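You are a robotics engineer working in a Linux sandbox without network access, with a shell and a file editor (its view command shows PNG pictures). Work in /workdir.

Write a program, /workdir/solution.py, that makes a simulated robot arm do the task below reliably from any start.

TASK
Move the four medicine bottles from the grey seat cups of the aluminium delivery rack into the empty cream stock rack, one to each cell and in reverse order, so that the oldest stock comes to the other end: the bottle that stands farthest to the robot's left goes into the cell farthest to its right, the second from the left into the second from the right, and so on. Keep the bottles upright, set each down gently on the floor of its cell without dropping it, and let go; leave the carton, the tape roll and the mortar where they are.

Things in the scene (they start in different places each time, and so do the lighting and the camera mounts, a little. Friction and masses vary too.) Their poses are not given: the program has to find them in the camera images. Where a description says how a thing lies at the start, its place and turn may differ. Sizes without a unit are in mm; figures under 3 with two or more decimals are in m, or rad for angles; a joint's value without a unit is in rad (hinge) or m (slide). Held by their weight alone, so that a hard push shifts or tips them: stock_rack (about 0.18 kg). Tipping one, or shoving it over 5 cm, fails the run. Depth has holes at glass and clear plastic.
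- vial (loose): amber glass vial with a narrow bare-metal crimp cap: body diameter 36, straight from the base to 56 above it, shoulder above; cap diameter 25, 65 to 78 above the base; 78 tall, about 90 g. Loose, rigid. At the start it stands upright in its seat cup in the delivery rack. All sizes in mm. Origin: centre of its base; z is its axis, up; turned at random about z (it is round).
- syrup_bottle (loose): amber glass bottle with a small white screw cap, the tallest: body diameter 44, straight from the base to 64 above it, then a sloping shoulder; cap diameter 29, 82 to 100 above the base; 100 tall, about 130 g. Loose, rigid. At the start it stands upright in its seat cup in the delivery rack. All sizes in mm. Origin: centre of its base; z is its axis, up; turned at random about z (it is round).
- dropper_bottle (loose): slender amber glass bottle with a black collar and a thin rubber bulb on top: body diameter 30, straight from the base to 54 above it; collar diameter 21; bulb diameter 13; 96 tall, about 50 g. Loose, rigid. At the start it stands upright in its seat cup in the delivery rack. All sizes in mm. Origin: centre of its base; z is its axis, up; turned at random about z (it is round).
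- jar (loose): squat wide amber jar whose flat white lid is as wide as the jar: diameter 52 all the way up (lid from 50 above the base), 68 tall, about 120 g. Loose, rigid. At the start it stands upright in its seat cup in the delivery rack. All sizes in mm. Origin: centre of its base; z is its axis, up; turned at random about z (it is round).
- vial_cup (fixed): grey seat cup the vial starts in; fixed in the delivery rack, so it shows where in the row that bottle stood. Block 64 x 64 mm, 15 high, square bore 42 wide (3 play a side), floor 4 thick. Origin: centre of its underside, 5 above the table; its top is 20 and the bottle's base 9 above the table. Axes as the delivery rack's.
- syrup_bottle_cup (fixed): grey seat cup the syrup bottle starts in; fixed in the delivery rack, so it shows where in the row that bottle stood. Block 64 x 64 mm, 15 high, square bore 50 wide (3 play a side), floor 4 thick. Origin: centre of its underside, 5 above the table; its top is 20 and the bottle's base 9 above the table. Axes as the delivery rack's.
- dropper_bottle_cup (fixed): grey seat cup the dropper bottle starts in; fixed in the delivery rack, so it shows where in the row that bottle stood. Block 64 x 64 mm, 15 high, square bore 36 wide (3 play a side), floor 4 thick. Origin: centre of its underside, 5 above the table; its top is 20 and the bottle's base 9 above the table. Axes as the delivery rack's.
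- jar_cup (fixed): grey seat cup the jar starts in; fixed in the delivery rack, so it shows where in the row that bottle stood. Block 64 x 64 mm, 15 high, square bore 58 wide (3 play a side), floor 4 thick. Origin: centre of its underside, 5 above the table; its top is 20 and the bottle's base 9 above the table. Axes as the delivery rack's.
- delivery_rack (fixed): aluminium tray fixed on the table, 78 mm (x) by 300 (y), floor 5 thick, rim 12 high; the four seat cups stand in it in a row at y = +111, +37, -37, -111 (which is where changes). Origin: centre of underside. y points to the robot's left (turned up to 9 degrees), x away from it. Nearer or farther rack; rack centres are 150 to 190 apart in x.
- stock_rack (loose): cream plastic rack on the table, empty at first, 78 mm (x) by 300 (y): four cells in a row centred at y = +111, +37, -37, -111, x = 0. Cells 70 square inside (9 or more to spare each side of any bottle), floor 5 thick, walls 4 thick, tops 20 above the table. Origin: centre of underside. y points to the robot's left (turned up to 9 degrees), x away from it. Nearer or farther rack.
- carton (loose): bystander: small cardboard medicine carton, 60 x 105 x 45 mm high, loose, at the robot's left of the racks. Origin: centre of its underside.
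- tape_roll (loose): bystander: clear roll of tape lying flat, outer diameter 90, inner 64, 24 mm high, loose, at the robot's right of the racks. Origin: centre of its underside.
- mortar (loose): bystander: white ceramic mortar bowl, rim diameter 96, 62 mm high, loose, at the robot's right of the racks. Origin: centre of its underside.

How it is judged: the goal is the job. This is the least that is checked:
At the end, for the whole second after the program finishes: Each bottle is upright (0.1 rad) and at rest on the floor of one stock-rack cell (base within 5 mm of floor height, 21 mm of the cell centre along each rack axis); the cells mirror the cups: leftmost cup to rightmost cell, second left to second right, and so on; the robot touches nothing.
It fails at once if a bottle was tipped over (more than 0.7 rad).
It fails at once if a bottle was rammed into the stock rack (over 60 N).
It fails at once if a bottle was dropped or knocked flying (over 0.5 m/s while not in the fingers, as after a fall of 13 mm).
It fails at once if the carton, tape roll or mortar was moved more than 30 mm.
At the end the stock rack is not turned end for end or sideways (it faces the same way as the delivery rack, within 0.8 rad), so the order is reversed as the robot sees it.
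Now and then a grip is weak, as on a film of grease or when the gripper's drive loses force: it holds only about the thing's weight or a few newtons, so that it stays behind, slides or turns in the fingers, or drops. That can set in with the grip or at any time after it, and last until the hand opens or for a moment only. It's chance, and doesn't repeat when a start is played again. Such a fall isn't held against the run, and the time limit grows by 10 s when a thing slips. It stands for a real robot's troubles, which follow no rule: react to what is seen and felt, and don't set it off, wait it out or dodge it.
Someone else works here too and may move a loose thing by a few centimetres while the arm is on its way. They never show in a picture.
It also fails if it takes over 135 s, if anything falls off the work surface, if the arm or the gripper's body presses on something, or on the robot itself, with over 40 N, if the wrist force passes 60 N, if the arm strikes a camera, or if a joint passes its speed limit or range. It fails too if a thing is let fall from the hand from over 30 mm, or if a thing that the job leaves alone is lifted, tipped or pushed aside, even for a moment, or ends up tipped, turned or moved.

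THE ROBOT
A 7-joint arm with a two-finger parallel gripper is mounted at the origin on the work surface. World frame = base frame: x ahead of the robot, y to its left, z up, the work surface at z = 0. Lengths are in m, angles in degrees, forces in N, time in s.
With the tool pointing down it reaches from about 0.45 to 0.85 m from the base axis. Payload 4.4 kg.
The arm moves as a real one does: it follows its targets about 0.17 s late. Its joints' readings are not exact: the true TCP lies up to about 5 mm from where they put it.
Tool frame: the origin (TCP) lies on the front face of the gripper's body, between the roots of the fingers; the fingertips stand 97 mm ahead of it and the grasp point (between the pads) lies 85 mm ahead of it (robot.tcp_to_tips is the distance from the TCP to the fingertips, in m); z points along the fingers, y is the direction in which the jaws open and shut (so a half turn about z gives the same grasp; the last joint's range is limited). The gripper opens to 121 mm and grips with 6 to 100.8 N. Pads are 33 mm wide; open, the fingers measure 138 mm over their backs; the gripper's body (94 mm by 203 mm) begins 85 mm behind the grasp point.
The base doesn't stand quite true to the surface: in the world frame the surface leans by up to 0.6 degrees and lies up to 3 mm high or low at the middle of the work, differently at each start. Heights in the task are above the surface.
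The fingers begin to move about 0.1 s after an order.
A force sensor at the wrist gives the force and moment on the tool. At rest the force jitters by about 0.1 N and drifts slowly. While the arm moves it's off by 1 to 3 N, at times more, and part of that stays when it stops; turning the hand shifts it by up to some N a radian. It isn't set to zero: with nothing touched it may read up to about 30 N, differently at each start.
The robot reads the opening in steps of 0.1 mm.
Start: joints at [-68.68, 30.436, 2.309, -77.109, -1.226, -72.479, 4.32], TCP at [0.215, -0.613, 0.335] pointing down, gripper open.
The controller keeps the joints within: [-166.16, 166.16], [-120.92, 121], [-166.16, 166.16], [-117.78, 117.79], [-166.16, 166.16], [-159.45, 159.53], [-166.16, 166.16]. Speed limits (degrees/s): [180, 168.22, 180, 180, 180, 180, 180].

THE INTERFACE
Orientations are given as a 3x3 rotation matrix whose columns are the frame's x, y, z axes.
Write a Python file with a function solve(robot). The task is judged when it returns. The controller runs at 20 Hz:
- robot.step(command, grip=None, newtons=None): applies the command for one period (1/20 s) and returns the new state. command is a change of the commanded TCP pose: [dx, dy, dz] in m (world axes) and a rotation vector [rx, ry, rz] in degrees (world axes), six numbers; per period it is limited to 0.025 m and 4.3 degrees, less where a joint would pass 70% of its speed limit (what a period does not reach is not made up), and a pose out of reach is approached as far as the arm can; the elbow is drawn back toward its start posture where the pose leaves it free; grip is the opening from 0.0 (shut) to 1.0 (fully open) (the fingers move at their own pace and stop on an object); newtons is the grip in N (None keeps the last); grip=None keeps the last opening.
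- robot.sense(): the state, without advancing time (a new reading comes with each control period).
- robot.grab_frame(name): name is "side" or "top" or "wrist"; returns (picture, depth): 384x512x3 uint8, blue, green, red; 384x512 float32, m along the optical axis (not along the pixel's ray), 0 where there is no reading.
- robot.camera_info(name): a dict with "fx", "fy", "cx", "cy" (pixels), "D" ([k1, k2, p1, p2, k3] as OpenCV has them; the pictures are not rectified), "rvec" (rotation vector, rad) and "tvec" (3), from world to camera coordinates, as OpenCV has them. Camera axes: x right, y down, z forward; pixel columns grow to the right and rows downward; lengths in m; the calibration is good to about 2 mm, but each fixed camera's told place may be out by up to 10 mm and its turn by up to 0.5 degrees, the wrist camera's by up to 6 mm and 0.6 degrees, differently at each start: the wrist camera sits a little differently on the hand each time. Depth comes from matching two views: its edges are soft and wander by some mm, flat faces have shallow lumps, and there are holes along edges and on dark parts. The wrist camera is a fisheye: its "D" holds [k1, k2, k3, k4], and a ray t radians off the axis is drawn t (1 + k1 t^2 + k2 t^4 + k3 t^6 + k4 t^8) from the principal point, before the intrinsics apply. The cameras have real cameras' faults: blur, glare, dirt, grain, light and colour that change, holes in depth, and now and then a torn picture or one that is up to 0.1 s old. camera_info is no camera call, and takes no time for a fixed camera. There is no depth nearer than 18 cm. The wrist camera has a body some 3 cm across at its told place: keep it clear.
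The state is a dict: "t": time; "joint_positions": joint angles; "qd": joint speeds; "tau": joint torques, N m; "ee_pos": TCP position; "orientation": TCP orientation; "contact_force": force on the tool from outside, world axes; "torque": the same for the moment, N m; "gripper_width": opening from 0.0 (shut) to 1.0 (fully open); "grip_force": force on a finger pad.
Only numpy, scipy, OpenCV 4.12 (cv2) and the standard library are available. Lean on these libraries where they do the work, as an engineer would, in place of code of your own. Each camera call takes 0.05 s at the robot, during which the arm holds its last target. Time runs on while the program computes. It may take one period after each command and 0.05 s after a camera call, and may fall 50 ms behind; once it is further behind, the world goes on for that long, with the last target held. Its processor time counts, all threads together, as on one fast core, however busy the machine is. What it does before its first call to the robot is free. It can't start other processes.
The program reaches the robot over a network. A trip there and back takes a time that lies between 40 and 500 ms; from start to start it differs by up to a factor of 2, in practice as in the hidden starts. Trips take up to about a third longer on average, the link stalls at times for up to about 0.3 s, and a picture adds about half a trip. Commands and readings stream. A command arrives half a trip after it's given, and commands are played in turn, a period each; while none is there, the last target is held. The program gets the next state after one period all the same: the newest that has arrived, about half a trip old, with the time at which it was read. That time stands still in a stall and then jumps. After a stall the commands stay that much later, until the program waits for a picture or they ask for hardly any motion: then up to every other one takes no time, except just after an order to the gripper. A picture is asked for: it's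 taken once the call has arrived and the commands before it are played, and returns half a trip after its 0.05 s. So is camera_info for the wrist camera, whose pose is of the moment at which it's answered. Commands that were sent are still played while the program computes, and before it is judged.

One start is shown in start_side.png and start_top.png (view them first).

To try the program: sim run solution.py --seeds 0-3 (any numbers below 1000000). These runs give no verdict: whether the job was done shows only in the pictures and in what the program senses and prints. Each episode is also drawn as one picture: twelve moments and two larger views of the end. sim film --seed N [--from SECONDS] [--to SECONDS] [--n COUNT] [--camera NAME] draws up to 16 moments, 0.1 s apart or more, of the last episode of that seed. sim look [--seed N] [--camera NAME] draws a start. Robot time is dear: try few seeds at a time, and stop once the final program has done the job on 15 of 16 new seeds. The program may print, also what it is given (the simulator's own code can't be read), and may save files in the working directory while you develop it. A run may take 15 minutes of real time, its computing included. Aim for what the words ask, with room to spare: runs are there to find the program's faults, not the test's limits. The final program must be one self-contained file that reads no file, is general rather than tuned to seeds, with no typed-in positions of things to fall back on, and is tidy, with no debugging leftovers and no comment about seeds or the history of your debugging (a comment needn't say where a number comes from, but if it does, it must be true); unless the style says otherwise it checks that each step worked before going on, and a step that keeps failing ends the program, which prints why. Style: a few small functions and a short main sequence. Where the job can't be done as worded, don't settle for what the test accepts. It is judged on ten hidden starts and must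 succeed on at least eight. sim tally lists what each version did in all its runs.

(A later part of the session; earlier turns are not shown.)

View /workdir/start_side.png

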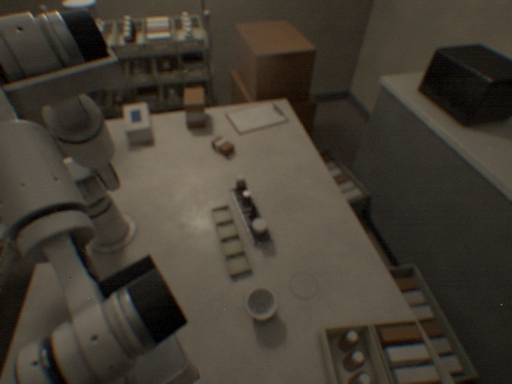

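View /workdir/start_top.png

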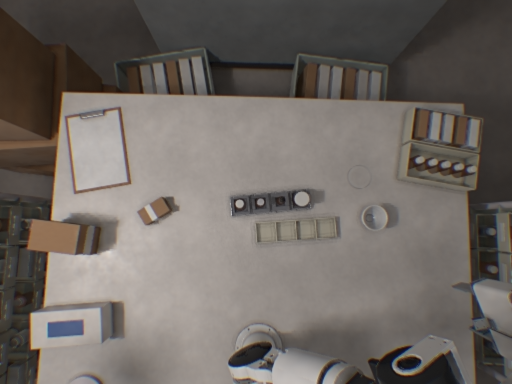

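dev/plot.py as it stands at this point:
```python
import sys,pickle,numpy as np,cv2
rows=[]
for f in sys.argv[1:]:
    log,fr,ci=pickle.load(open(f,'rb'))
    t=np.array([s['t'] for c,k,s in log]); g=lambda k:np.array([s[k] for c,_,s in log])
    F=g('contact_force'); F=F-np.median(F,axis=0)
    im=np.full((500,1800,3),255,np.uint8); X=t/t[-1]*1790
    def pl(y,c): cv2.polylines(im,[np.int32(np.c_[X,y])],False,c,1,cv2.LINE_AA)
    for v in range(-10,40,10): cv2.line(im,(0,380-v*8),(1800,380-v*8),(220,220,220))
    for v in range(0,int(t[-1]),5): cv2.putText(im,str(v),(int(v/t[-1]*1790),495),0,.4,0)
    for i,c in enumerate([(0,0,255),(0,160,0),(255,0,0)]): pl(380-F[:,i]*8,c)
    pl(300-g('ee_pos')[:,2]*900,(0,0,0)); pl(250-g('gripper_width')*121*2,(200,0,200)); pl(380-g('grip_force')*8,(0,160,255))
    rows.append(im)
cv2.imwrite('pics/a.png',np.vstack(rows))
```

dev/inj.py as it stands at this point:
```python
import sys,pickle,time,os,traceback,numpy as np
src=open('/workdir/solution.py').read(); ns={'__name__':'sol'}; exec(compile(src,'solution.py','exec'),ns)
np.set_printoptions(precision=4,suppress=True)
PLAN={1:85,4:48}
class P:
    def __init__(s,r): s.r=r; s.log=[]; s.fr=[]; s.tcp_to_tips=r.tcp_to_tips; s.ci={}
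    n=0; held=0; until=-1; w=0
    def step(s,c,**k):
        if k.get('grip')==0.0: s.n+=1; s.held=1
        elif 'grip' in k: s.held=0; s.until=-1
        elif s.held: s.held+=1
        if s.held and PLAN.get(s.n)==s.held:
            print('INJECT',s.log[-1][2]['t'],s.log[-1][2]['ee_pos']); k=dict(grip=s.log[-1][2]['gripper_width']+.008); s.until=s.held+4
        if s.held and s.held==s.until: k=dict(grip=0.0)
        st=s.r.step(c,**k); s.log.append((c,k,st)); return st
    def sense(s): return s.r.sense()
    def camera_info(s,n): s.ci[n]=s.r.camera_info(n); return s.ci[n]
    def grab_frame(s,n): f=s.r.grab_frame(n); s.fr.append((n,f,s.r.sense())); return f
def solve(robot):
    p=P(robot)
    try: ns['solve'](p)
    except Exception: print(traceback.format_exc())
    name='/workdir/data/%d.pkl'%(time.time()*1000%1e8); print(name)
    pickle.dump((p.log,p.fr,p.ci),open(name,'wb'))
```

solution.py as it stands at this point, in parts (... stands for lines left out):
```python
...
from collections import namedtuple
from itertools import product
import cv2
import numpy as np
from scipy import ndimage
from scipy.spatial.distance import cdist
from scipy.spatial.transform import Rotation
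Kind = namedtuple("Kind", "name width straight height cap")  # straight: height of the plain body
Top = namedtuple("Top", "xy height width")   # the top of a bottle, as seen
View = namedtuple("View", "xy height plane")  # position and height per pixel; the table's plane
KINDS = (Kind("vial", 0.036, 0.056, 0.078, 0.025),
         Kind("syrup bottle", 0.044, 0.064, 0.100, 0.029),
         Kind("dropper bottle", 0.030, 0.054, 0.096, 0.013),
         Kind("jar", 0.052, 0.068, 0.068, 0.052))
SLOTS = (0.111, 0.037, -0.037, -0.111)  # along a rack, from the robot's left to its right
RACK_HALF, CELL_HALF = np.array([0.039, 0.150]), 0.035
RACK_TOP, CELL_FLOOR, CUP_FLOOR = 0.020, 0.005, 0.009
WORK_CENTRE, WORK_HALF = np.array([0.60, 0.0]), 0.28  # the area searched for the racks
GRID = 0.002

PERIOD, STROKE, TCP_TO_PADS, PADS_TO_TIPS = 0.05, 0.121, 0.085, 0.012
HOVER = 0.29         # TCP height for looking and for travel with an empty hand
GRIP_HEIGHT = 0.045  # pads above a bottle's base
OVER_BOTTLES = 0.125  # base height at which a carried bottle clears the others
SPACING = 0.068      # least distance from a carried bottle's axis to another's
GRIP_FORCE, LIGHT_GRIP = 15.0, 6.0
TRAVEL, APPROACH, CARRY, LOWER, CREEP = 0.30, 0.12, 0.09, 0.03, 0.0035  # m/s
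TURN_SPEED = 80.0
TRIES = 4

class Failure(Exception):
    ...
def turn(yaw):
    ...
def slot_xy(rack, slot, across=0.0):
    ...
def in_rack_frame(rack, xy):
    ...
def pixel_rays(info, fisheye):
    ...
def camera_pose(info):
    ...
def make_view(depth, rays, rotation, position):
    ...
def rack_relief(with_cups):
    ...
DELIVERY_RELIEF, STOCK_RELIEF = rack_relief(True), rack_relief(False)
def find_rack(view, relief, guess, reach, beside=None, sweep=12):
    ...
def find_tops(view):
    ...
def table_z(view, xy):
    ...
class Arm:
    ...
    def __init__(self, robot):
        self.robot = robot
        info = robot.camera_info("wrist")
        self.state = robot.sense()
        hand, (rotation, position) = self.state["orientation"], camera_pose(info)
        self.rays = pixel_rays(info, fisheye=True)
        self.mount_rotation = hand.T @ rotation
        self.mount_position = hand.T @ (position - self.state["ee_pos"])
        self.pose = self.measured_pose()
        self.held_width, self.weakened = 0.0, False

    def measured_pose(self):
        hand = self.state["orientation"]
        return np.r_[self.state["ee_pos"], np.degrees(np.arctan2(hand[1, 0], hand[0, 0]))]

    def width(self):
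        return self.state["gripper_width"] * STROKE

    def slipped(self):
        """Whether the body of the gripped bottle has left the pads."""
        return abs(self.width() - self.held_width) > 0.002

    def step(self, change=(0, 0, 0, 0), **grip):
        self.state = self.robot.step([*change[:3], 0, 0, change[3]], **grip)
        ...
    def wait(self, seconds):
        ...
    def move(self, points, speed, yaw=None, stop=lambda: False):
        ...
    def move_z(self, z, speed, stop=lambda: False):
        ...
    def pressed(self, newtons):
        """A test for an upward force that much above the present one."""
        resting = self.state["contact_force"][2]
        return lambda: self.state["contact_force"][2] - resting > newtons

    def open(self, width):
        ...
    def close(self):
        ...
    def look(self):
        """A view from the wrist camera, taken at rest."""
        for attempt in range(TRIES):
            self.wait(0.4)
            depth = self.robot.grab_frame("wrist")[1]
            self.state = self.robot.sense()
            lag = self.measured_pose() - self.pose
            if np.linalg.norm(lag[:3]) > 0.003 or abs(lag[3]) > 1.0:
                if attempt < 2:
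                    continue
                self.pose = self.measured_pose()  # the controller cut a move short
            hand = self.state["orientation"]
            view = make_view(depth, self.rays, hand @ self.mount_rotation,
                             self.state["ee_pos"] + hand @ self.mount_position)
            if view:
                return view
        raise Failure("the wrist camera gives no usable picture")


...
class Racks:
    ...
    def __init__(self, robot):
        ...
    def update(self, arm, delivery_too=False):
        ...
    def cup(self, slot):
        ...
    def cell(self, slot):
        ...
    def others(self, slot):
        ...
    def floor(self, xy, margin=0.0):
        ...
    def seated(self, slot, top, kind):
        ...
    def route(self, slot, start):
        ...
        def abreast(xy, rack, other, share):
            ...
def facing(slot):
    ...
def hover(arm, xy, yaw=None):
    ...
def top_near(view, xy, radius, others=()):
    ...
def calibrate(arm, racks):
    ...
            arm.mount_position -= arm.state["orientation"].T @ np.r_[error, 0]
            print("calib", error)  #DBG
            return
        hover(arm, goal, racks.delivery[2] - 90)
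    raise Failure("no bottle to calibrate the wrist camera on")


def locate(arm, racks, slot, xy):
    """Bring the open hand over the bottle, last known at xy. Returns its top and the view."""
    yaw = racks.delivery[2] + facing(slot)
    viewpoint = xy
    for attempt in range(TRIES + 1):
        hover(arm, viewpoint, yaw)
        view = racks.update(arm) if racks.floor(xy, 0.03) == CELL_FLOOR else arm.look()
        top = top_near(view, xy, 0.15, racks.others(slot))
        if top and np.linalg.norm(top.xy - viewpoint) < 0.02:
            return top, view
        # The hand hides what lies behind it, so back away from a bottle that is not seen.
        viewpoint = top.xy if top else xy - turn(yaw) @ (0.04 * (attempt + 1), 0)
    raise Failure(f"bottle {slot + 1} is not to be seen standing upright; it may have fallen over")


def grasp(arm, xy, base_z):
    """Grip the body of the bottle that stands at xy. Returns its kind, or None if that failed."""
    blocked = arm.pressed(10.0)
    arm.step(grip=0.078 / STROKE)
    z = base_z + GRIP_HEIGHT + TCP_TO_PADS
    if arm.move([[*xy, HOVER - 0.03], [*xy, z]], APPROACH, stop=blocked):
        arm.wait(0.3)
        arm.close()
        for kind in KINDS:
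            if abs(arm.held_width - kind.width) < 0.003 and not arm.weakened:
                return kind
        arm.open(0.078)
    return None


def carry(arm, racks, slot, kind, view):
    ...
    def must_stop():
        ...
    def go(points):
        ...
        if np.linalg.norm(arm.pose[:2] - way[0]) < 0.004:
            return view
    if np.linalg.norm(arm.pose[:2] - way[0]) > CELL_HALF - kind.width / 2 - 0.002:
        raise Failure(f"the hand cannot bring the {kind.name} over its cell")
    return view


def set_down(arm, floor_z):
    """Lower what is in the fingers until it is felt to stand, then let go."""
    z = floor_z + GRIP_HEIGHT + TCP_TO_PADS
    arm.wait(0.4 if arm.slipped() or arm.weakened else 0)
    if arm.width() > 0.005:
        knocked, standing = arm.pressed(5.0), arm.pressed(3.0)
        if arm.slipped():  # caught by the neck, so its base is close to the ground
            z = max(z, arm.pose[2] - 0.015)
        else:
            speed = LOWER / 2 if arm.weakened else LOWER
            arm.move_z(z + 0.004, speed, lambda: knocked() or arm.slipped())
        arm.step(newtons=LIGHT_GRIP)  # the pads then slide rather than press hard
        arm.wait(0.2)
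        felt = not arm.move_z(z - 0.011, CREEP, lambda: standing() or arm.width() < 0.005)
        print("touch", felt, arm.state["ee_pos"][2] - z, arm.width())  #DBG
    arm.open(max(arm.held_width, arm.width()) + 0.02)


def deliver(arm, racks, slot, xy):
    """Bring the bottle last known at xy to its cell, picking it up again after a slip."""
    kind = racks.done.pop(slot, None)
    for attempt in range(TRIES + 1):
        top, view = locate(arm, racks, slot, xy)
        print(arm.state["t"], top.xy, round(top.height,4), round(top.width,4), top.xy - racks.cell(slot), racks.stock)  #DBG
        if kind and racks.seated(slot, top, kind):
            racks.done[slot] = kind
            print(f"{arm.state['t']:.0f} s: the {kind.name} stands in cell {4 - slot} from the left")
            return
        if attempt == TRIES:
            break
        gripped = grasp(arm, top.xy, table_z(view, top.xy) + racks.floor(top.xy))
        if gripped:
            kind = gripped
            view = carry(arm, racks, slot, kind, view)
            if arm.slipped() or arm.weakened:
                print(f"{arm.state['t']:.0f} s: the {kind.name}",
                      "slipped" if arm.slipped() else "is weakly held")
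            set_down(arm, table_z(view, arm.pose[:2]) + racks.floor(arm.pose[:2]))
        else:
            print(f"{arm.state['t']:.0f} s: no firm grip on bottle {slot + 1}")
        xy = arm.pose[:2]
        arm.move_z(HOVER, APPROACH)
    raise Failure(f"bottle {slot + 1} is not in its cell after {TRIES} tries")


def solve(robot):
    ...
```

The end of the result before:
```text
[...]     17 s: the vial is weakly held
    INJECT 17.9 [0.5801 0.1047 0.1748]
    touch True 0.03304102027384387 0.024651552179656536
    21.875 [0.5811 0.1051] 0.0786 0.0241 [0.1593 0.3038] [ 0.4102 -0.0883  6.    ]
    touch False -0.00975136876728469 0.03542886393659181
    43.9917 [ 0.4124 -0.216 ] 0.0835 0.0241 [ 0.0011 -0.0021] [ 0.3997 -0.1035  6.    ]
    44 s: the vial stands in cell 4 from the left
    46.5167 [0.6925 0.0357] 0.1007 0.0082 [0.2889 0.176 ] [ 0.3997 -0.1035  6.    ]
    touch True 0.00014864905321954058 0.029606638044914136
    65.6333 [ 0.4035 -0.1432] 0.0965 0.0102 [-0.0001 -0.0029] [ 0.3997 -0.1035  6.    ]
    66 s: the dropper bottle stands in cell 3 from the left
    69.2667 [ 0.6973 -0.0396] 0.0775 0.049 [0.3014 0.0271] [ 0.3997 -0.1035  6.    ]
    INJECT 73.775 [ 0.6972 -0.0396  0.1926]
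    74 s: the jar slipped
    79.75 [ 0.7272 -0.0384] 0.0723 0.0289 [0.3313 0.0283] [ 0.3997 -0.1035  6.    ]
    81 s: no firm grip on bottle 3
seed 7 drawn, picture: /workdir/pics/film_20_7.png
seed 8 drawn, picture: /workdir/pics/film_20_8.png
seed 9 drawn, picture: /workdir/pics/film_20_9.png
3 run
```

```bash
cd /workdir; sim film --seed 9 --from 73.5 --to 81.5 --n 12 --camera wrist; python3 dev/plot.py data/18467540.pkl data/18448928.pkl
```

View /workdir/pics/film_20_9.png

View /workdir/pics/a.png

```text
picture: /workdir/pics/part_1_9.png
```

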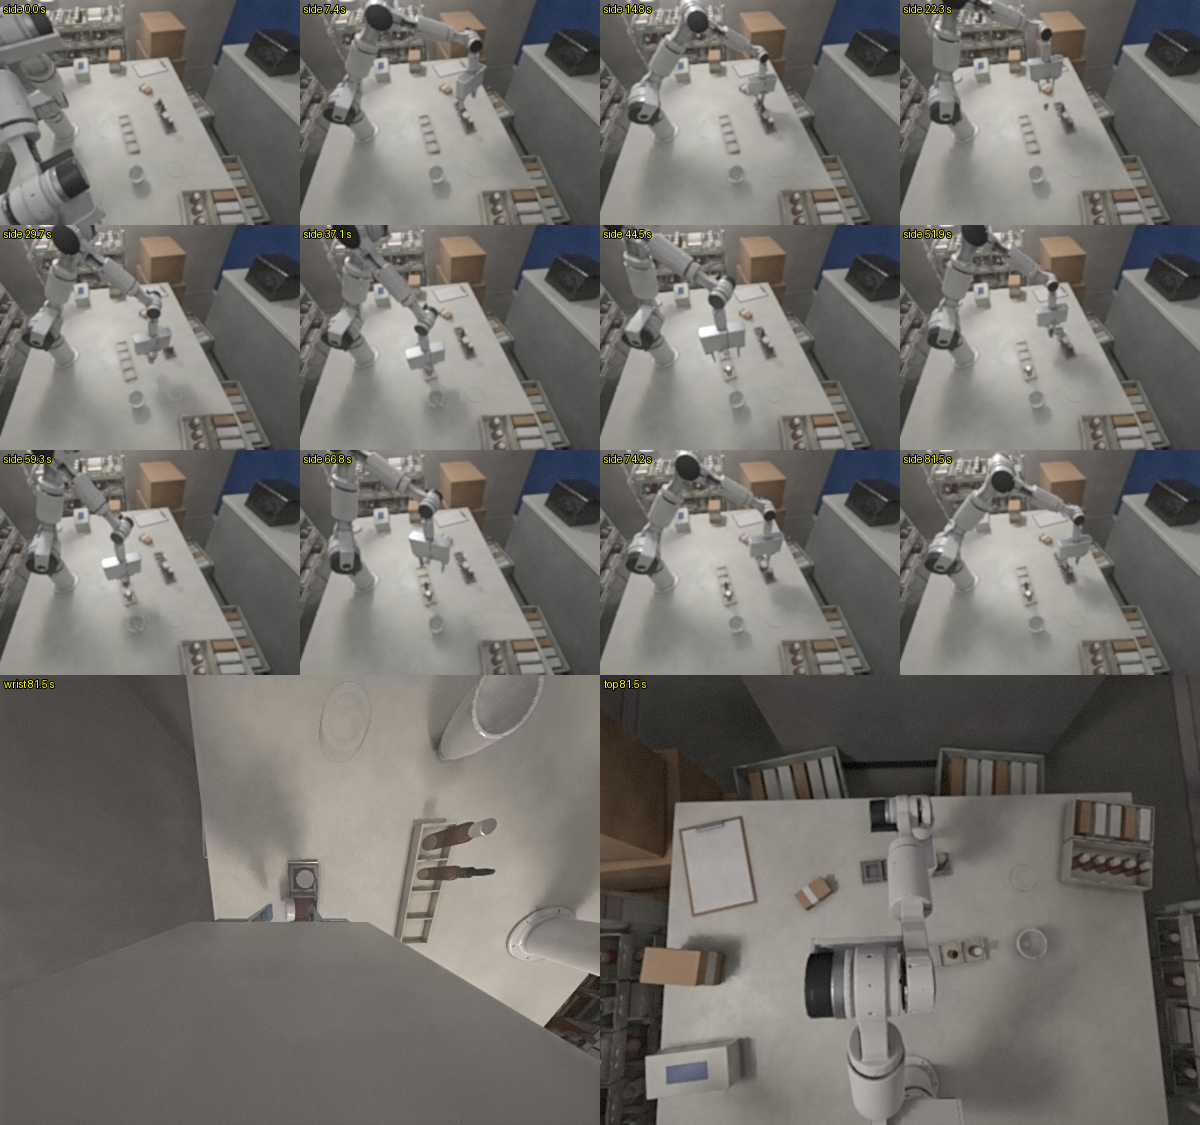

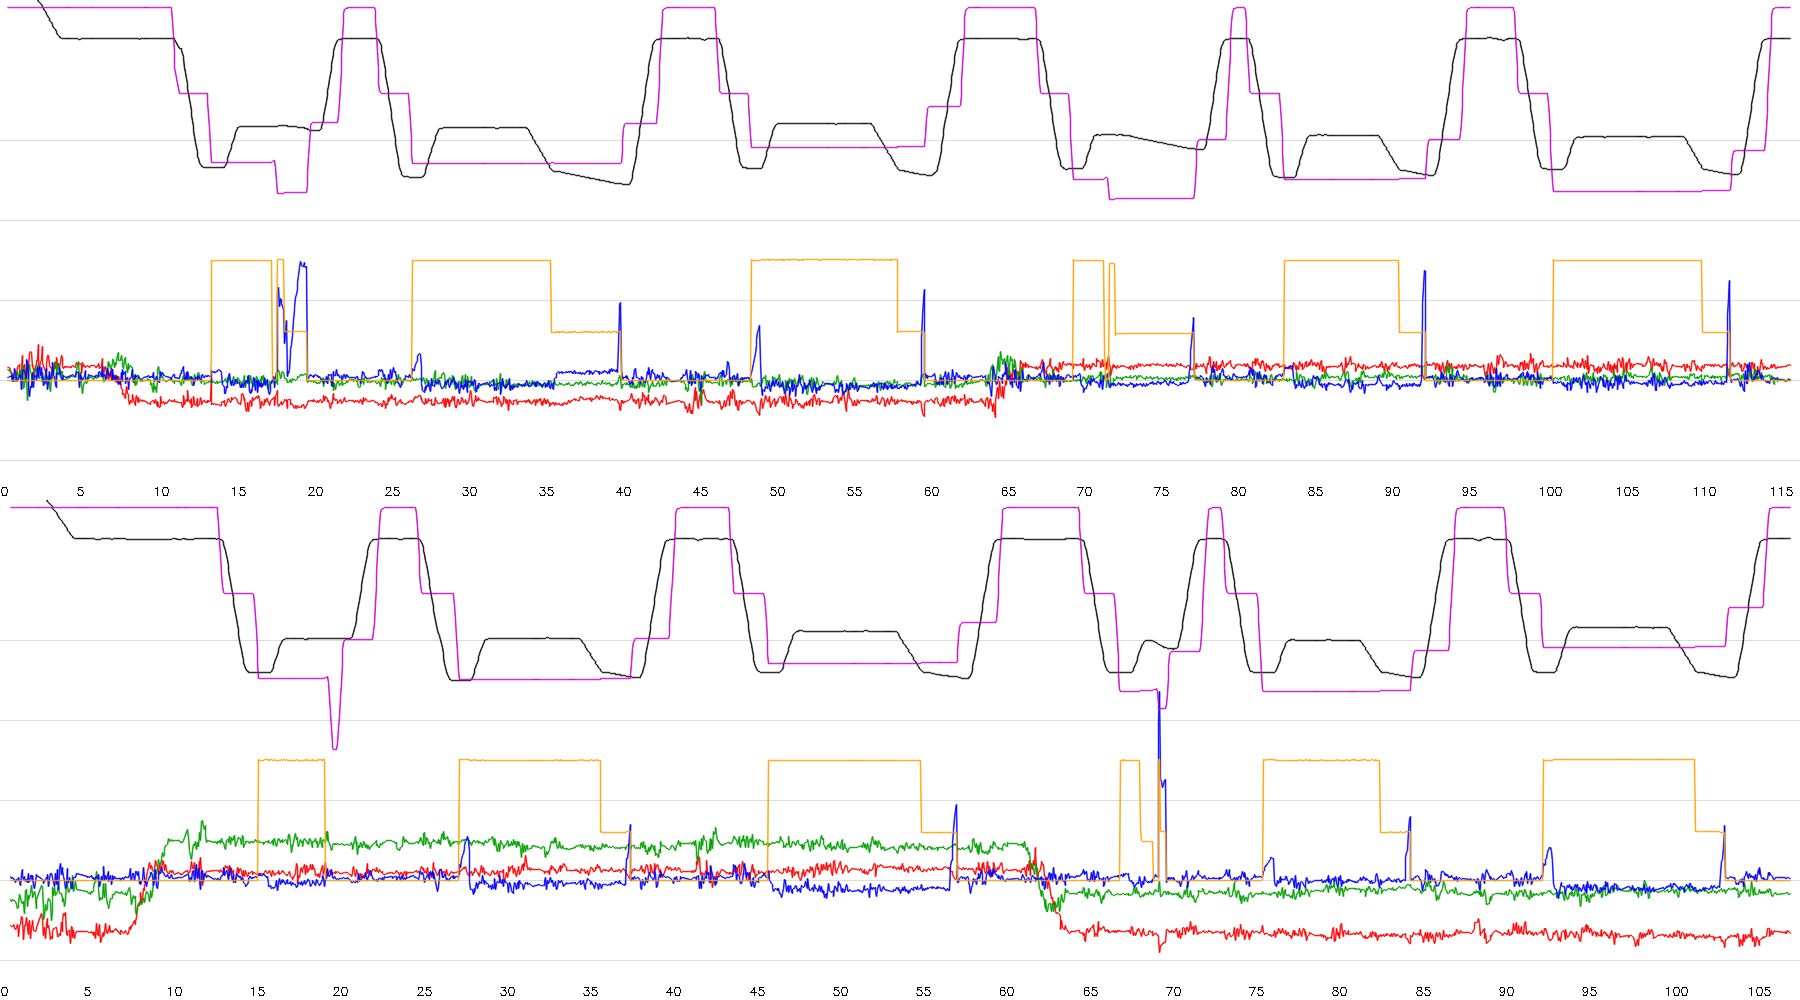

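View /workdir/pics/part_1_9.png

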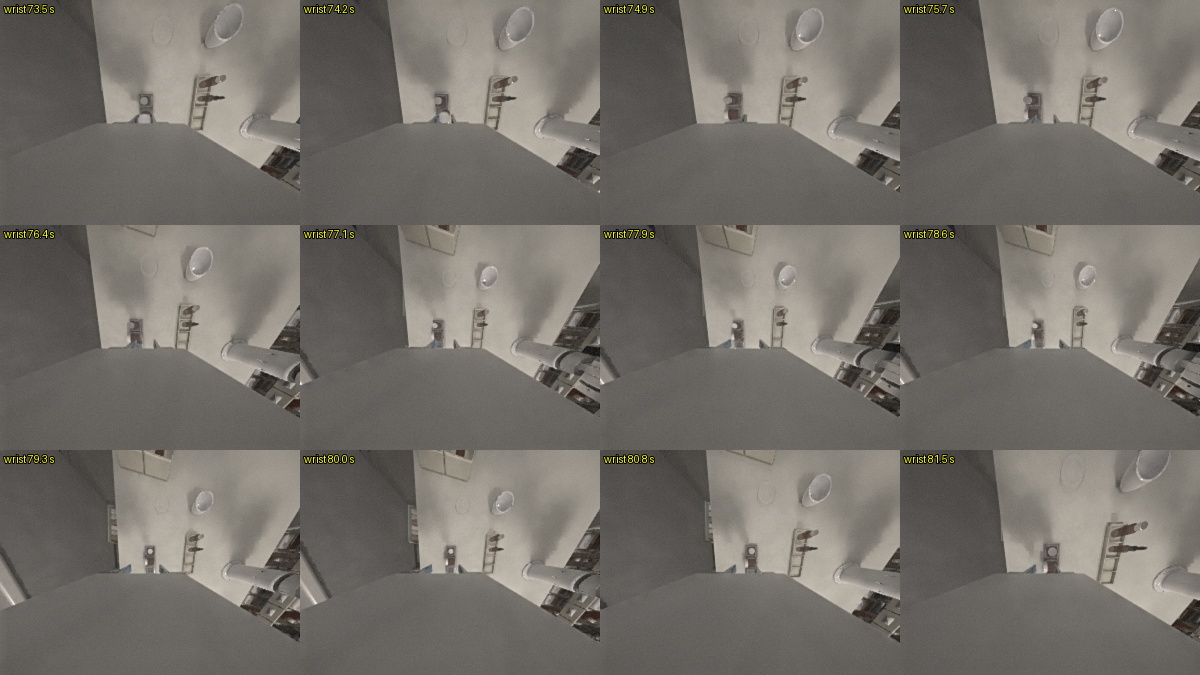

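```bash
cd /workdir; python3 - <<'E'
s=open('solution.py').read()
def rep(a,b):
    global s
    assert s.count(a)==1,a
    s=s.replace(a,b)
rep('''        """A test for an upward force that much above the present one."""
        resting = self.state["contact_force"][2]
        return lambda: self.state["contact_force"][2] - resting > newtons
''','''        """Whether the hand is pushed up that much harder than at the last look."""
        return self.state["contact_force"][2] - self.free_force > newtons
''')
rep('''        self.held_width, self.weakened = 0.0, False
''','''        self.held_width, self.weakened = 0.0, False
        self.free_force = self.state["contact_force"][2]
''')
rep('''            hand = self.state["orientation"]
            view = make_view''','''            hand, self.free_force = self.state["orientation"], self.state["contact_force"][2]
            view = make_view''')
rep("    blocked = arm.pressed(10.0)\n","")
rep("stop=blocked)","stop=lambda: arm.pressed(10.0))")
a=s.index("def set_down"); b=s.index("def deliver")
s=s[:a]+'''def set_down(arm, floor_z):
    """Lower what is in the fingers until it is felt to stand, then let go."""
    z = floor_z + GRIP_HEIGHT + TCP_TO_PADS
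    speed = LOWER / 2 if arm.weakened else LOWER
    arm.move_z(z + 0.004, speed, lambda: arm.pressed(5.0) or arm.slipped())
    if arm.slipped():  # if the fingers have caught it by the neck, it hangs lower
        arm.wait(0.4)
        arm.move_z(min(arm.pose[2], z + NECK_HANG), LOWER, lambda: arm.pressed(5.0) or arm.empty())
    arm.step(newtons=LIGHT_GRIP)  # the pads then slide rather than press hard
    arm.wait(0.2)
    arm.move_z(z - 0.011, CREEP, lambda: arm.pressed(3.0) or arm.empty())
    arm.open(max(arm.held_width, arm.width()) + 0.02)


'''+s[b:]
rep('''    def slipped(self):''','''    def empty(self):
        return self.width() < 0.005

    def slipped(self):''')
rep('''OVER_BOTTLES = 0.125''','''NECK_HANG = 0.075    # a bottle held by its very top hangs less than this much lower
OVER_BOTTLES = 0.125''')
rep('''def locate(arm, racks, slot, xy):''','''def locate(arm, racks, slot, xy, kind):''')
rep('''        top = top_near(view, xy, 0.15, racks.others(slot))
        if top and np.linalg.norm(top.xy - viewpoint) < 0.02:
            return top, view
''','''        top = top_near(view, xy, 0.10, racks.others(slot))
        if top and np.linalg.norm(top.xy - viewpoint) < 0.02:
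            if kind is None or abs(top.width - kind.cap) < 0.012:  # a tilted top looks narrower
                return top, view
''')
rep("locate(arm, racks, slot, xy)\n","locate(arm, racks, slot, xy, kind)\n")
rep('''                print(f"{arm.state['t']:.0f} s: the {kind.name}",
                      "slipped" if arm.slipped() else "is weakly held")
''','''                arm.report(f"the grip on the {kind.name} gave way; setting it down")
''')
rep('''print(f"{arm.state['t']:.0f} s: the {kind.name} stands in cell {4 - slot} from the left")''','''arm.report(f"the {kind.name} from cup {slot + 1} stands in cell {4 - slot}")''')
rep('''print(f"{arm.state['t']:.0f} s: no firm grip on bottle {slot + 1}")''','''arm.report(f"no firm grip on bottle {slot + 1}")''')
rep('''    def measured_pose(self):''','''    def report(self, text):
        print(f"{self.state['t']:.0f} s: {text}")

    def measured_pose(self):''')
s=''.join(l for l in s.splitlines(True) if '#DBG' not in l)
open('solution.py','w').write(s)
E
sed -i 's/PLAN={1:85,4:48}/PLAN={1:60,4:125}/' dev/inj.py; sim run dev/inj.py --seeds 10-11; cat solution.py; awk 'length>100' solution.py
```

```text
seed 10: ran (87.25 s, 1.54 s of it while the program computed)
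  peaks (forces smoothed over 0.04 s; joint_speed as a share of its limit): {'wrist_N': 13.16, 'joint_speed': 0.42}
  printed:
    INJECT 16.0667 [0.6055 0.1539 0.1891]
    22 s: the grip on the jar gave way; setting it down
    30 s: the jar from cup 1 stands in cell 4
    48 s: the syrup bottle from cup 2 stands in cell 3
    66 s: the vial from cup 3 stands in cell 2
    INJECT 76.6417 [0.6164 0.1214 0.175 ]
    77 s: the grip on the dropper bottle gave way; setting it down
    85 s: the dropper bottle from cup 4 stands in cell 1
    all four bottles stand in their cells
    /workdir/data/18643702.pkl
seed 11: ran (78.06 s, 0.88 s of it while the program computed)
  peaks (forces smoothed over 0.04 s; joint_speed as a share of its limit): {'wrist_N': 7.8, 'joint_speed': 0.42}
  printed:
    INJECT 15.85 [0.5455 0.1244 0.1847]
    16 s: the grip on the jar gave way; setting it down
    38 s: the jar from cup 1 stands in cell 4
    55 s: the vial from cup 2 stands in cell 3
    INJECT 66.725 [0.5682 0.1113 0.2508]
    68 s: the grip on the dropper bottle gave way; setting it down
    stopped: bottle 3 is not to be seen standing upright; it may have fallen over
    /workdir/data/18638549.pkl
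seed 10 drawn, picture: /workdir/pics/film_22_10.png
seed 11 drawn, picture: /workdir/pics/film_22_11.png
2 run
"""Move four bottles from the delivery rack to the stock rack, in reverse order.

The top camera finds the racks roughly; the wrist camera's depth locates each bottle and
cell just before it is used. Bottles are carried low and slowly, and set down by feel.
Lengths are in m and angles in degrees. A rack pose is (x, y, yaw).
"""
from collections import namedtuple
from itertools import product

import cv2
import numpy as np
from scipy import ndimage
from scipy.spatial.distance import cdist
from scipy.spatial.transform import Rotation

Kind = namedtuple("Kind", "name width straight height cap")  # straight: height of the plain body
Top = namedtuple("Top", "xy height width")   # the top of a bottle, as seen
View = namedtuple("View", "xy height plane")  # position and height per pixel; the table's plane

KINDS = (Kind("vial", 0.036, 0.056, 0.078, 0.025),
         Kind("syrup bottle", 0.044, 0.064, 0.100, 0.029),
         Kind("dropper bottle", 0.030, 0.054, 0.096, 0.013),
         Kind("jar", 0.052, 0.068, 0.068, 0.052))
SLOTS = (0.111, 0.037, -0.037, -0.111)  # along a rack, from the robot's left to its right
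RACK_HALF, CELL_HALF = np.array([0.039, 0.150]), 0.035
RACK_TOP, CELL_FLOOR, CUP_FLOOR = 0.020, 0.005, 0.009
WORK_CENTRE, WORK_HALF = np.array([0.60, 0.0]), 0.28  # the area searched for the racks
GRID = 0.002

PERIOD, STROKE, TCP_TO_PADS, PADS_TO_TIPS = 0.05, 0.121, 0.085, 0.012
HOVER = 0.29         # TCP height for looking and for travel with an empty hand
GRIP_HEIGHT = 0.045  # pads above a bottle's base
NECK_HANG = 0.075    # a bottle held by its very top hangs less than this much lower
OVER_BOTTLES = 0.125  # base height at which a carried bottle clears the others
SPACING = 0.068      # least distance from a carried bottle's axis to another's
GRIP_FORCE, LIGHT_GRIP = 15.0, 6.0
TRAVEL, APPROACH, CARRY, LOWER, CREEP = 0.30, 0.12, 0.09, 0.03, 0.0035  # m/s
TURN_SPEED = 80.0
TRIES = 4


class Failure(Exception):
    """A step that keeps failing."""


# ---------------------------------------------------------------- seeing

def turn(yaw):
    return Rotation.from_euler("z", yaw, degrees=True).as_matrix()[:2, :2]


def slot_xy(rack, slot, across=0.0):
    return rack[:2] + turn(rack[2]) @ (across, SLOTS[slot])


def in_rack_frame(rack, xy):
    return (xy - rack[:2]) @ turn(rack[2])


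def pixel_rays(info, fisheye):
    """Each pixel's ray in the camera frame, scaled to unit depth."""
    matrix = np.array([[info["fx"], 0, info["cx"]], [0, info["fy"], info["cy"]], [0, 0, 1]])
    pixels = np.dstack(np.meshgrid(np.arange(512.0), np.arange(384.0))).reshape(-1, 1, 2)
    undistort = cv2.fisheye.undistortPoints if fisheye else cv2.undistortPoints
    flat = undistort(pixels, matrix, np.asarray(info["D"], float)).reshape(384, 512, 2)
    flat[np.linalg.norm(flat, axis=2) > 2.0] = np.nan
    return np.dstack([flat, np.ones((384, 512))])


def camera_pose(info):
    rotation = cv2.Rodrigues(np.asarray(info["rvec"], float))[0].T
    return rotation, -rotation @ info["tvec"]


def make_view(depth, rays, rotation, position):
    """Turn a depth picture into positions and heights above the fitted table plane."""
    points = (rays * np.where(depth > 0, depth, np.nan)[..., None]) @ rotation.T + position
    near = (abs(points[..., :2] - WORK_CENTRE) < (WORK_HALF, 0.35)).all(axis=2)
    table = points[near & (abs(points[..., 2]) < 0.03)][::5]
    if len(table) < 500:
        return None
    design = np.c_[table[:, :2], np.ones(len(table))]
    error = table[:, 2] - np.median(table[:, 2])
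    for _ in range(6):
        keep = abs(error) < 3 * np.median(abs(error))
        plane = np.linalg.lstsq(design[keep], table[keep, 2], rcond=None)[0]
        error = table[:, 2] - design @ plane
    return View(points[..., :2], points[..., 2] - points[..., :2] @ plane[:2] - plane[2], plane)


def rack_relief(with_cups):
    """Height map of a rack, blurred like the depth pictures."""
    x, y = abs(np.mgrid[-46:46, -156:156] + 0.5) / 1000
    square = np.maximum(x, abs(y[..., None] - SLOTS[:2]).min(axis=2))
    walls = square < 0.032 if with_cups else square > CELL_HALF
    floor = CUP_FLOOR if with_cups else CELL_FLOOR
    relief = np.where(walls, RACK_TOP, floor) * ((x < RACK_HALF[0]) & (y < RACK_HALF[1]))
    return np.float32(ndimage.gaussian_filter(relief, 2.0)[::2, ::2])


DELIVERY_RELIEF, STOCK_RELIEF = rack_relief(True), rack_relief(False)


def find_rack(view, relief, guess, reach, beside=None, sweep=12):
    """Pose within reach of the guess at which the relief explains most heights, or None."""
    usable = (view.height > -0.01) & ~ndimage.binary_dilation(view.height > 0.032, iterations=2)
    usable &= (abs(view.xy - guess[:2]) < reach + 0.2).all(axis=2)
    xy, height = view.xy[usable], np.minimum(view.height[usable], RACK_TOP)
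    if beside is not None:
        clear = (abs(in_rack_frame(beside, xy)) > RACK_HALF + 0.008).any(axis=1)
        xy, height = xy[clear], height[clear]
    margin = round(reach / GRID)
    shape = np.array(relief.shape) + 2 * margin
    best = (0.0, 0.0, None)
    for yaw in guess[2] + np.linspace(-sweep, sweep, 25):
        cell = np.int32(np.floor((xy - guess[:2]) @ turn(yaw) / GRID + shape / 2))
        inside = ((cell >= 0) & (cell < shape)).all(axis=1)
        index = np.ravel_multi_index(cell[inside].T, shape)
        count, total = (np.float32(np.bincount(index, weights, shape.prod()).reshape(shape))
                        for weights in (None, height[inside]))
        expected = cv2.matchTemplate(count, relief ** 2, cv2.TM_CCORR)
        gain = 2 * cv2.matchTemplate(total, relief, cv2.TM_CCORR) - expected
        peak = np.unravel_index(gain.argmax(), gain.shape)
        if gain[peak] > best[0]:
            centre = guess[:2] + turn(yaw) @ (np.array(peak) - margin) * GRID
            best = (gain[peak], gain[peak] / expected[peak], np.r_[centre, yaw])
    gain, agreement, pose = best
    return pose if gain > 0.02 and agreement > 0.4 else None


def find_tops(view):
    """Tops of upright bottles; the glass below them has no depth."""
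    labels, _ = ndimage.label((view.height > 0.055) & (view.height < 0.135))
    tops = []
    for label, box in enumerate(ndimage.find_objects(labels), 1):
        blob = labels[box] == label
        heights = view.height[box][blob]
        height = np.percentile(heights, 90)
        face = view.xy[box][blob][heights > height - 0.006]
        width = np.sqrt(8 * face.var(axis=0).sum())  # of a disc with this spread
        misfit = min(np.hypot(height - CELL_FLOOR - k.height, width - k.cap) for k in KINDS)
        if len(heights) >= 25 and misfit < 0.014:
            tops.append(Top(face.mean(axis=0), height, width))
    return tops


def table_z(view, xy):
    return view.plane @ np.r_[xy, 1]


# ---------------------------------------------------------------- the arm

class Arm:
    """The robot with its hand pointing down. pose is the commanded (x, y, z, yaw)."""

    def __init__(self, robot):
        self.robot = robot
        info = robot.camera_info("wrist")
        self.state = robot.sense()
        hand, (rotation, position) = self.state["orientation"], camera_pose(info)
        self.rays = pixel_rays(info, fisheye=True)
        self.mount_rotation = hand.T @ rotation
        self.mount_position = hand.T @ (position - self.state["ee_pos"])
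        self.pose = self.measured_pose()
        self.held_width, self.weakened = 0.0, False
        self.free_force = self.state["contact_force"][2]

    def report(self, text):
        print(f"{self.state['t']:.0f} s: {text}")

    def measured_pose(self):
        hand = self.state["orientation"]
        return np.r_[self.state["ee_pos"], np.degrees(np.arctan2(hand[1, 0], hand[0, 0]))]

    def width(self):
        return self.state["gripper_width"] * STROKE

    def empty(self):
        return self.width() < 0.005

    def slipped(self):
        """Whether the body of the gripped bottle has left the pads."""
        return abs(self.width() - self.held_width) > 0.002

    def step(self, change=(0, 0, 0, 0), **grip):
        self.state = self.robot.step([*change[:3], 0, 0, change[3]], **grip)
        self.pose = self.pose + change
        self.weakened |= self.state["grip_force"] < 0.8 * GRIP_FORCE

    def wait(self, seconds):
        for _ in range(round(seconds / PERIOD)):
            self.step()

    def move(self, points, speed, yaw=None, stop=lambda: False):
        """Go smoothly through the points. Returns False if stop() cut the move short."""
        yaw = self.pose[3] if yaw is None else yaw
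        points = np.vstack([self.pose[:3], points])
        along = np.r_[0, np.linalg.norm(np.diff(points, axis=0), axis=1).cumsum()]
        steps = int(max(along[-1] / speed, abs(yaw - self.pose[3]) / TURN_SPEED) / PERIOD) + 1
        samples = np.linspace(0, along[-1], steps + 1)
        path = [np.interp(samples, along, axis) for axis in points.T]
        path.append(np.linspace(self.pose[3], yaw, steps + 1))
        window = np.hanning(4 + round(min(10, 80 * speed)))[1:-1]
        for change in np.transpose([np.convolve(np.diff(p), window / window.sum()) for p in path]):
            if stop():
                return False
            self.step(change)
        return True

    def move_z(self, z, speed, stop=lambda: False):
        return self.move([[*self.pose[:2], z]], speed, stop=stop)

    def pressed(self, newtons):
        """Whether the hand is pushed up that much harder than at the last look."""
        return self.state["contact_force"][2] - self.free_force > newtons

    def open(self, width):
        self.step(grip=width / STROKE)
        for _ in range(60):
            if self.width() > width - 0.003:
                return
            self.step()
        raise Failure("the gripper does not open")

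    def close(self):
        """Shut the fingers until they have come to rest on something, or on each other."""
        self.step(grip=0.0, newtons=GRIP_FORCE)
        start, widths = self.width(), []
        for _ in range(60):
            self.step()
            widths.append(self.width())
            if len(widths) > 5 and np.ptp(widths[-6:]) < 0.0003 and widths[-1] < start - 0.005:
                break
        self.held_width, self.weakened = self.width(), False
        self.step()

    def look(self):
        """A view from the wrist camera, taken at rest."""
        for attempt in range(TRIES):
            self.wait(0.4)
            depth = self.robot.grab_frame("wrist")[1]
            self.state = self.robot.sense()
            lag = self.measured_pose() - self.pose
            if np.linalg.norm(lag[:3]) > 0.003 or abs(lag[3]) > 1.0:
                if attempt < 2:
                    continue
                self.pose = self.measured_pose()  # the controller cut a move short
            hand, self.free_force = self.state["orientation"], self.state["contact_force"][2]
            view = make_view(depth, self.rays, hand @ self.mount_rotation,
                             self.state["ee_pos"] + hand @ self.mount_position)
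            if view:
                return view
        raise Failure("the wrist camera gives no usable picture")


# ---------------------------------------------------------------- the racks

class Racks:
    """Where the racks are, and which bottles are done. A bottle is named by its cup's slot."""

    def __init__(self, robot):
        self.done = {}
        info = robot.camera_info("top")
        rays, middle = pixel_rays(info, fisheye=False), np.r_[WORK_CENTRE, 0]
        for _ in range(TRIES):
            view = make_view(robot.grab_frame("top")[1], rays, *camera_pose(info))
            self.delivery = view and find_rack(view, DELIVERY_RELIEF, middle, WORK_HALF, sweep=24)
            if self.delivery is not None:
                self.stock = find_rack(view, STOCK_RELIEF, middle, WORK_HALF, self.delivery, 24)
                if self.stock is not None:
                    return
        raise Failure("the top camera does not show both racks")

    def update(self, arm, delivery_too=False):
        """Find the stock rack again, as it may have been moved. Returns the view."""
        for _ in range(TRIES):
            view, delivery = arm.look(), self.delivery
            if delivery_too:
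                delivery = find_rack(view, DELIVERY_RELIEF, delivery, 0.035)
            stock = find_rack(view, STOCK_RELIEF, self.stock, 0.07, delivery)
            if delivery is not None and stock is not None:
                self.delivery, self.stock = delivery, stock
                return view
        raise Failure("the wrist camera does not show the racks")

    def cup(self, slot):
        return slot_xy(self.delivery, slot)

    def cell(self, slot):
        return slot_xy(self.stock, 3 - slot)

    def others(self, slot):
        return np.array([self.cell(s) if s in self.done else self.cup(s)
                         for s in range(4) if s != slot])

    def floor(self, xy, margin=0.0):
        """Height of the floor of the rack at xy; 0 on the open table."""
        for rack, height in ((self.delivery, CUP_FLOOR), (self.stock, CELL_FLOOR)):
            if (abs(in_rack_frame(rack, xy)) < RACK_HALF + margin).all():
                return height
        return 0.0

    def seated(self, slot, top, kind):
        """Whether this top is that of a bottle standing well inside its cell, on the floor."""
        offset = (top.xy - self.cell(slot)) @ turn(self.stock[2])
        return abs(offset).max() < 0.012 and top.height < CELL_FLOOR + kind.height + 0.005

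    def route(self, slot, start):
        """Two waypoints in the aisle, abreast of start and of the cell, and whether the way
        through them passes the other bottles with room to spare."""
        def abreast(xy, rack, other, share):
            return xy - turn(rack[2])[:, 0] * share * in_rack_frame(other, xy)[0]

        cell, routes = self.cell(slot), []
        for leave, enter in product((0.5, 0.65, 0.35, 0.8, 0.2), repeat=2):
            out = start
            if self.floor(start) == CUP_FLOOR:
                out = abreast(start, self.delivery, self.stock, leave)
            elif self.floor(start) == CELL_FLOOR:
                out = abreast(start, self.stock, self.delivery, leave)
            points = [start, out, abreast(cell, self.stock, self.delivery, enter), cell]
            track = np.linspace(points[:-1], points[1:], 40).reshape(-1, 2)
            routes.append((points[1:3], cdist(track, self.others(slot)).min() > SPACING))
        return max(routes, key=lambda route: route[1])


# ---------------------------------------------------------------- the job

def facing(slot):
    """Hand yaw from the rack's: jaws across the row, camera toward the stock rack's middle."""
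    return 90 if slot < 2 else -90


def hover(arm, xy, yaw=None):
    arm.step(grip=1.0)  # open fingers hide the least
    arm.move([[*xy, HOVER]], TRAVEL, yaw)


def top_near(view, xy, radius, others=()):
    tops = [top for top in find_tops(view) if np.linalg.norm(top.xy - xy) < radius
            and all(np.linalg.norm(top.xy - other) > 0.03 for other in others)]
    return min(tops, key=lambda top: np.linalg.norm(top.xy - xy), default=None)


def calibrate(arm, racks):
    """Correct the wrist camera's mount: its error changes sign when the hand makes a half turn."""
    goal = racks.cup(0)
    swing = (arm.pose[:2] + goal) / np.linalg.norm(arm.pose[:2] + goal) * WORK_CENTRE[0]
    arm.move([[*swing, arm.pose[2]], [*goal, HOVER]], TRAVEL, racks.delivery[2] - 90)
    for _ in range(TRIES):
        tops = find_tops(racks.update(arm, delivery_too=True))
        tops = [top for top in tops if racks.floor(top.xy) == CUP_FLOOR]
        if not tops:
            continue
        mark = max(tops, key=lambda top: top.width).xy
        hover(arm, mark)
        first = top_near(arm.look(), mark, 0.025)
        hover(arm, mark, arm.pose[3] + 180)
        second = top_near(arm.look(), mark, 0.025)
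        if first and second:
            error = (second.xy - first.xy) / 2
            arm.mount_position -= arm.state["orientation"].T @ np.r_[error, 0]
            return
        hover(arm, goal, racks.delivery[2] - 90)
    raise Failure("no bottle to calibrate the wrist camera on")


def locate(arm, racks, slot, xy, kind):
    """Bring the open hand over the bottle, last known at xy. Returns its top and the view."""
    yaw = racks.delivery[2] + facing(slot)
    viewpoint = xy
    for attempt in range(TRIES + 1):
        hover(arm, viewpoint, yaw)
        view = racks.update(arm) if racks.floor(xy, 0.03) == CELL_FLOOR else arm.look()
        top = top_near(view, xy, 0.10, racks.others(slot))
        if top and np.linalg.norm(top.xy - viewpoint) < 0.02:
            if kind is None or abs(top.width - kind.cap) < 0.012:  # a tilted top looks narrower
                return top, view
        # The hand hides what lies behind it, so back away from a bottle that is not seen.
        viewpoint = top.xy if top else xy - turn(yaw) @ (0.04 * (attempt + 1), 0)
    raise Failure(f"bottle {slot + 1} is not to be seen standing upright; it may have fallen over")


def grasp(arm, xy, base_z):
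    """Grip the body of the bottle that stands at xy. Returns its kind, or None if that failed."""
    arm.step(grip=0.078 / STROKE)
    z = base_z + GRIP_HEIGHT + TCP_TO_PADS
    if arm.move([[*xy, HOVER - 0.03], [*xy, z]], APPROACH, stop=lambda: arm.pressed(10.0)):
        arm.wait(0.3)
        arm.close()
        for kind in KINDS:
            if abs(arm.held_width - kind.width) < 0.003 and not arm.weakened:
                return kind
        arm.open(0.078)
    return None


def carry(arm, racks, slot, kind, view):
    """Lift the gripped bottle and take it over its cell. If the grip weakens, stop at the first
    place where it can stand; if it slips out, stop at once. Returns the latest view."""
    def must_stop():
        return arm.slipped() or arm.weakened and not racks.floor(arm.pose[:2], kind.width / 2 + 0.01)

    def go(points):
        return arm.move([[*xy, z] for xy in points], CARRY, racks.stock[2] + facing(slot), must_stop)

    aisle, clear = racks.route(slot, arm.pose[:2])
    # A bottle can slide this far unnoticed, and must still pass over the racks' walls.
    slide = kind.straight - GRIP_HEIGHT + PADS_TO_TIPS
    base = RACK_TOP + slide + 0.004 if clear else OVER_BOTTLES
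    z = table_z(view, arm.pose[:2]) + base + GRIP_HEIGHT + TCP_TO_PADS
    arm.move_z(z, 0.06, lambda: arm.slipped() or arm.weakened)
    if arm.slipped() or arm.weakened or not go(aisle):
        return view
    view = racks.update(arm)
    way = [racks.route(slot, arm.pose[:2])[0][1], racks.cell(slot)]
    for _ in range(TRIES):
        if not go(way):
            return view
        view = racks.update(arm)
        way = [racks.cell(slot)]
        if np.linalg.norm(arm.pose[:2] - way[0]) < 0.004:
            return view
    if np.linalg.norm(arm.pose[:2] - way[0]) > CELL_HALF - kind.width / 2 - 0.002:
        raise Failure(f"the hand cannot bring the {kind.name} over its cell")
    return view


def set_down(arm, floor_z):
    """Lower what is in the fingers until it is felt to stand, then let go."""
    z = floor_z + GRIP_HEIGHT + TCP_TO_PADS
    speed = LOWER / 2 if arm.weakened else LOWER
    arm.move_z(z + 0.004, speed, lambda: arm.pressed(5.0) or arm.slipped())
    if arm.slipped():  # if the fingers have caught it by the neck, it hangs lower
        arm.wait(0.4)
        arm.move_z(min(arm.pose[2], z + NECK_HANG), LOWER, lambda: arm.pressed(5.0) or arm.empty())
    arm.step(newtons=LIGHT_GRIP)  # the pads then slide rather than press hard
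    arm.wait(0.2)
    arm.move_z(z - 0.011, CREEP, lambda: arm.pressed(3.0) or arm.empty())
    arm.open(max(arm.held_width, arm.width()) + 0.02)


def deliver(arm, racks, slot, xy):
    """Bring the bottle last known at xy to its cell, picking it up again after a slip."""
    kind = racks.done.pop(slot, None)
    for attempt in range(TRIES + 1):
        top, view = locate(arm, racks, slot, xy, kind)
        if kind and racks.seated(slot, top, kind):
            racks.done[slot] = kind
            arm.report(f"the {kind.name} from cup {slot + 1} stands in cell {4 - slot}")
            return
        if attempt == TRIES:
            break
        gripped = grasp(arm, top.xy, table_z(view, top.xy) + racks.floor(top.xy))
        if gripped:
            kind = gripped
            view = carry(arm, racks, slot, kind, view)
            if arm.slipped() or arm.weakened:
                arm.report(f"the grip on the {kind.name} gave way; setting it down")
            set_down(arm, table_z(view, arm.pose[:2]) + racks.floor(arm.pose[:2]))
        else:
            arm.report(f"no firm grip on bottle {slot + 1}")
        xy = arm.pose[:2]
        arm.move_z(HOVER, APPROACH)
    raise Failure(f"bottle {slot + 1} is not in its cell after {TRIES} tries")


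def solve(robot):
    try:
        racks, arm = Racks(robot), Arm(robot)
        calibrate(arm, racks)
        for slot in range(4):
            deliver(arm, racks, slot, racks.cup(slot))
        view = racks.update(arm)
        for slot in range(4):
            if not top_near(view, racks.cell(slot), 0.018):
                deliver(arm, racks, slot, racks.cell(slot))
        print("all four bottles stand in their cells")
    except Failure as failure:
        print("stopped:", failure)
        return arm.slipped() or arm.weakened and not racks.floor(arm.pose[:2], kind.width / 2 + 0.01)
        return arm.move([[*xy, z] for xy in points], CARRY, racks.stock[2] + facing(slot), must_stop)
```

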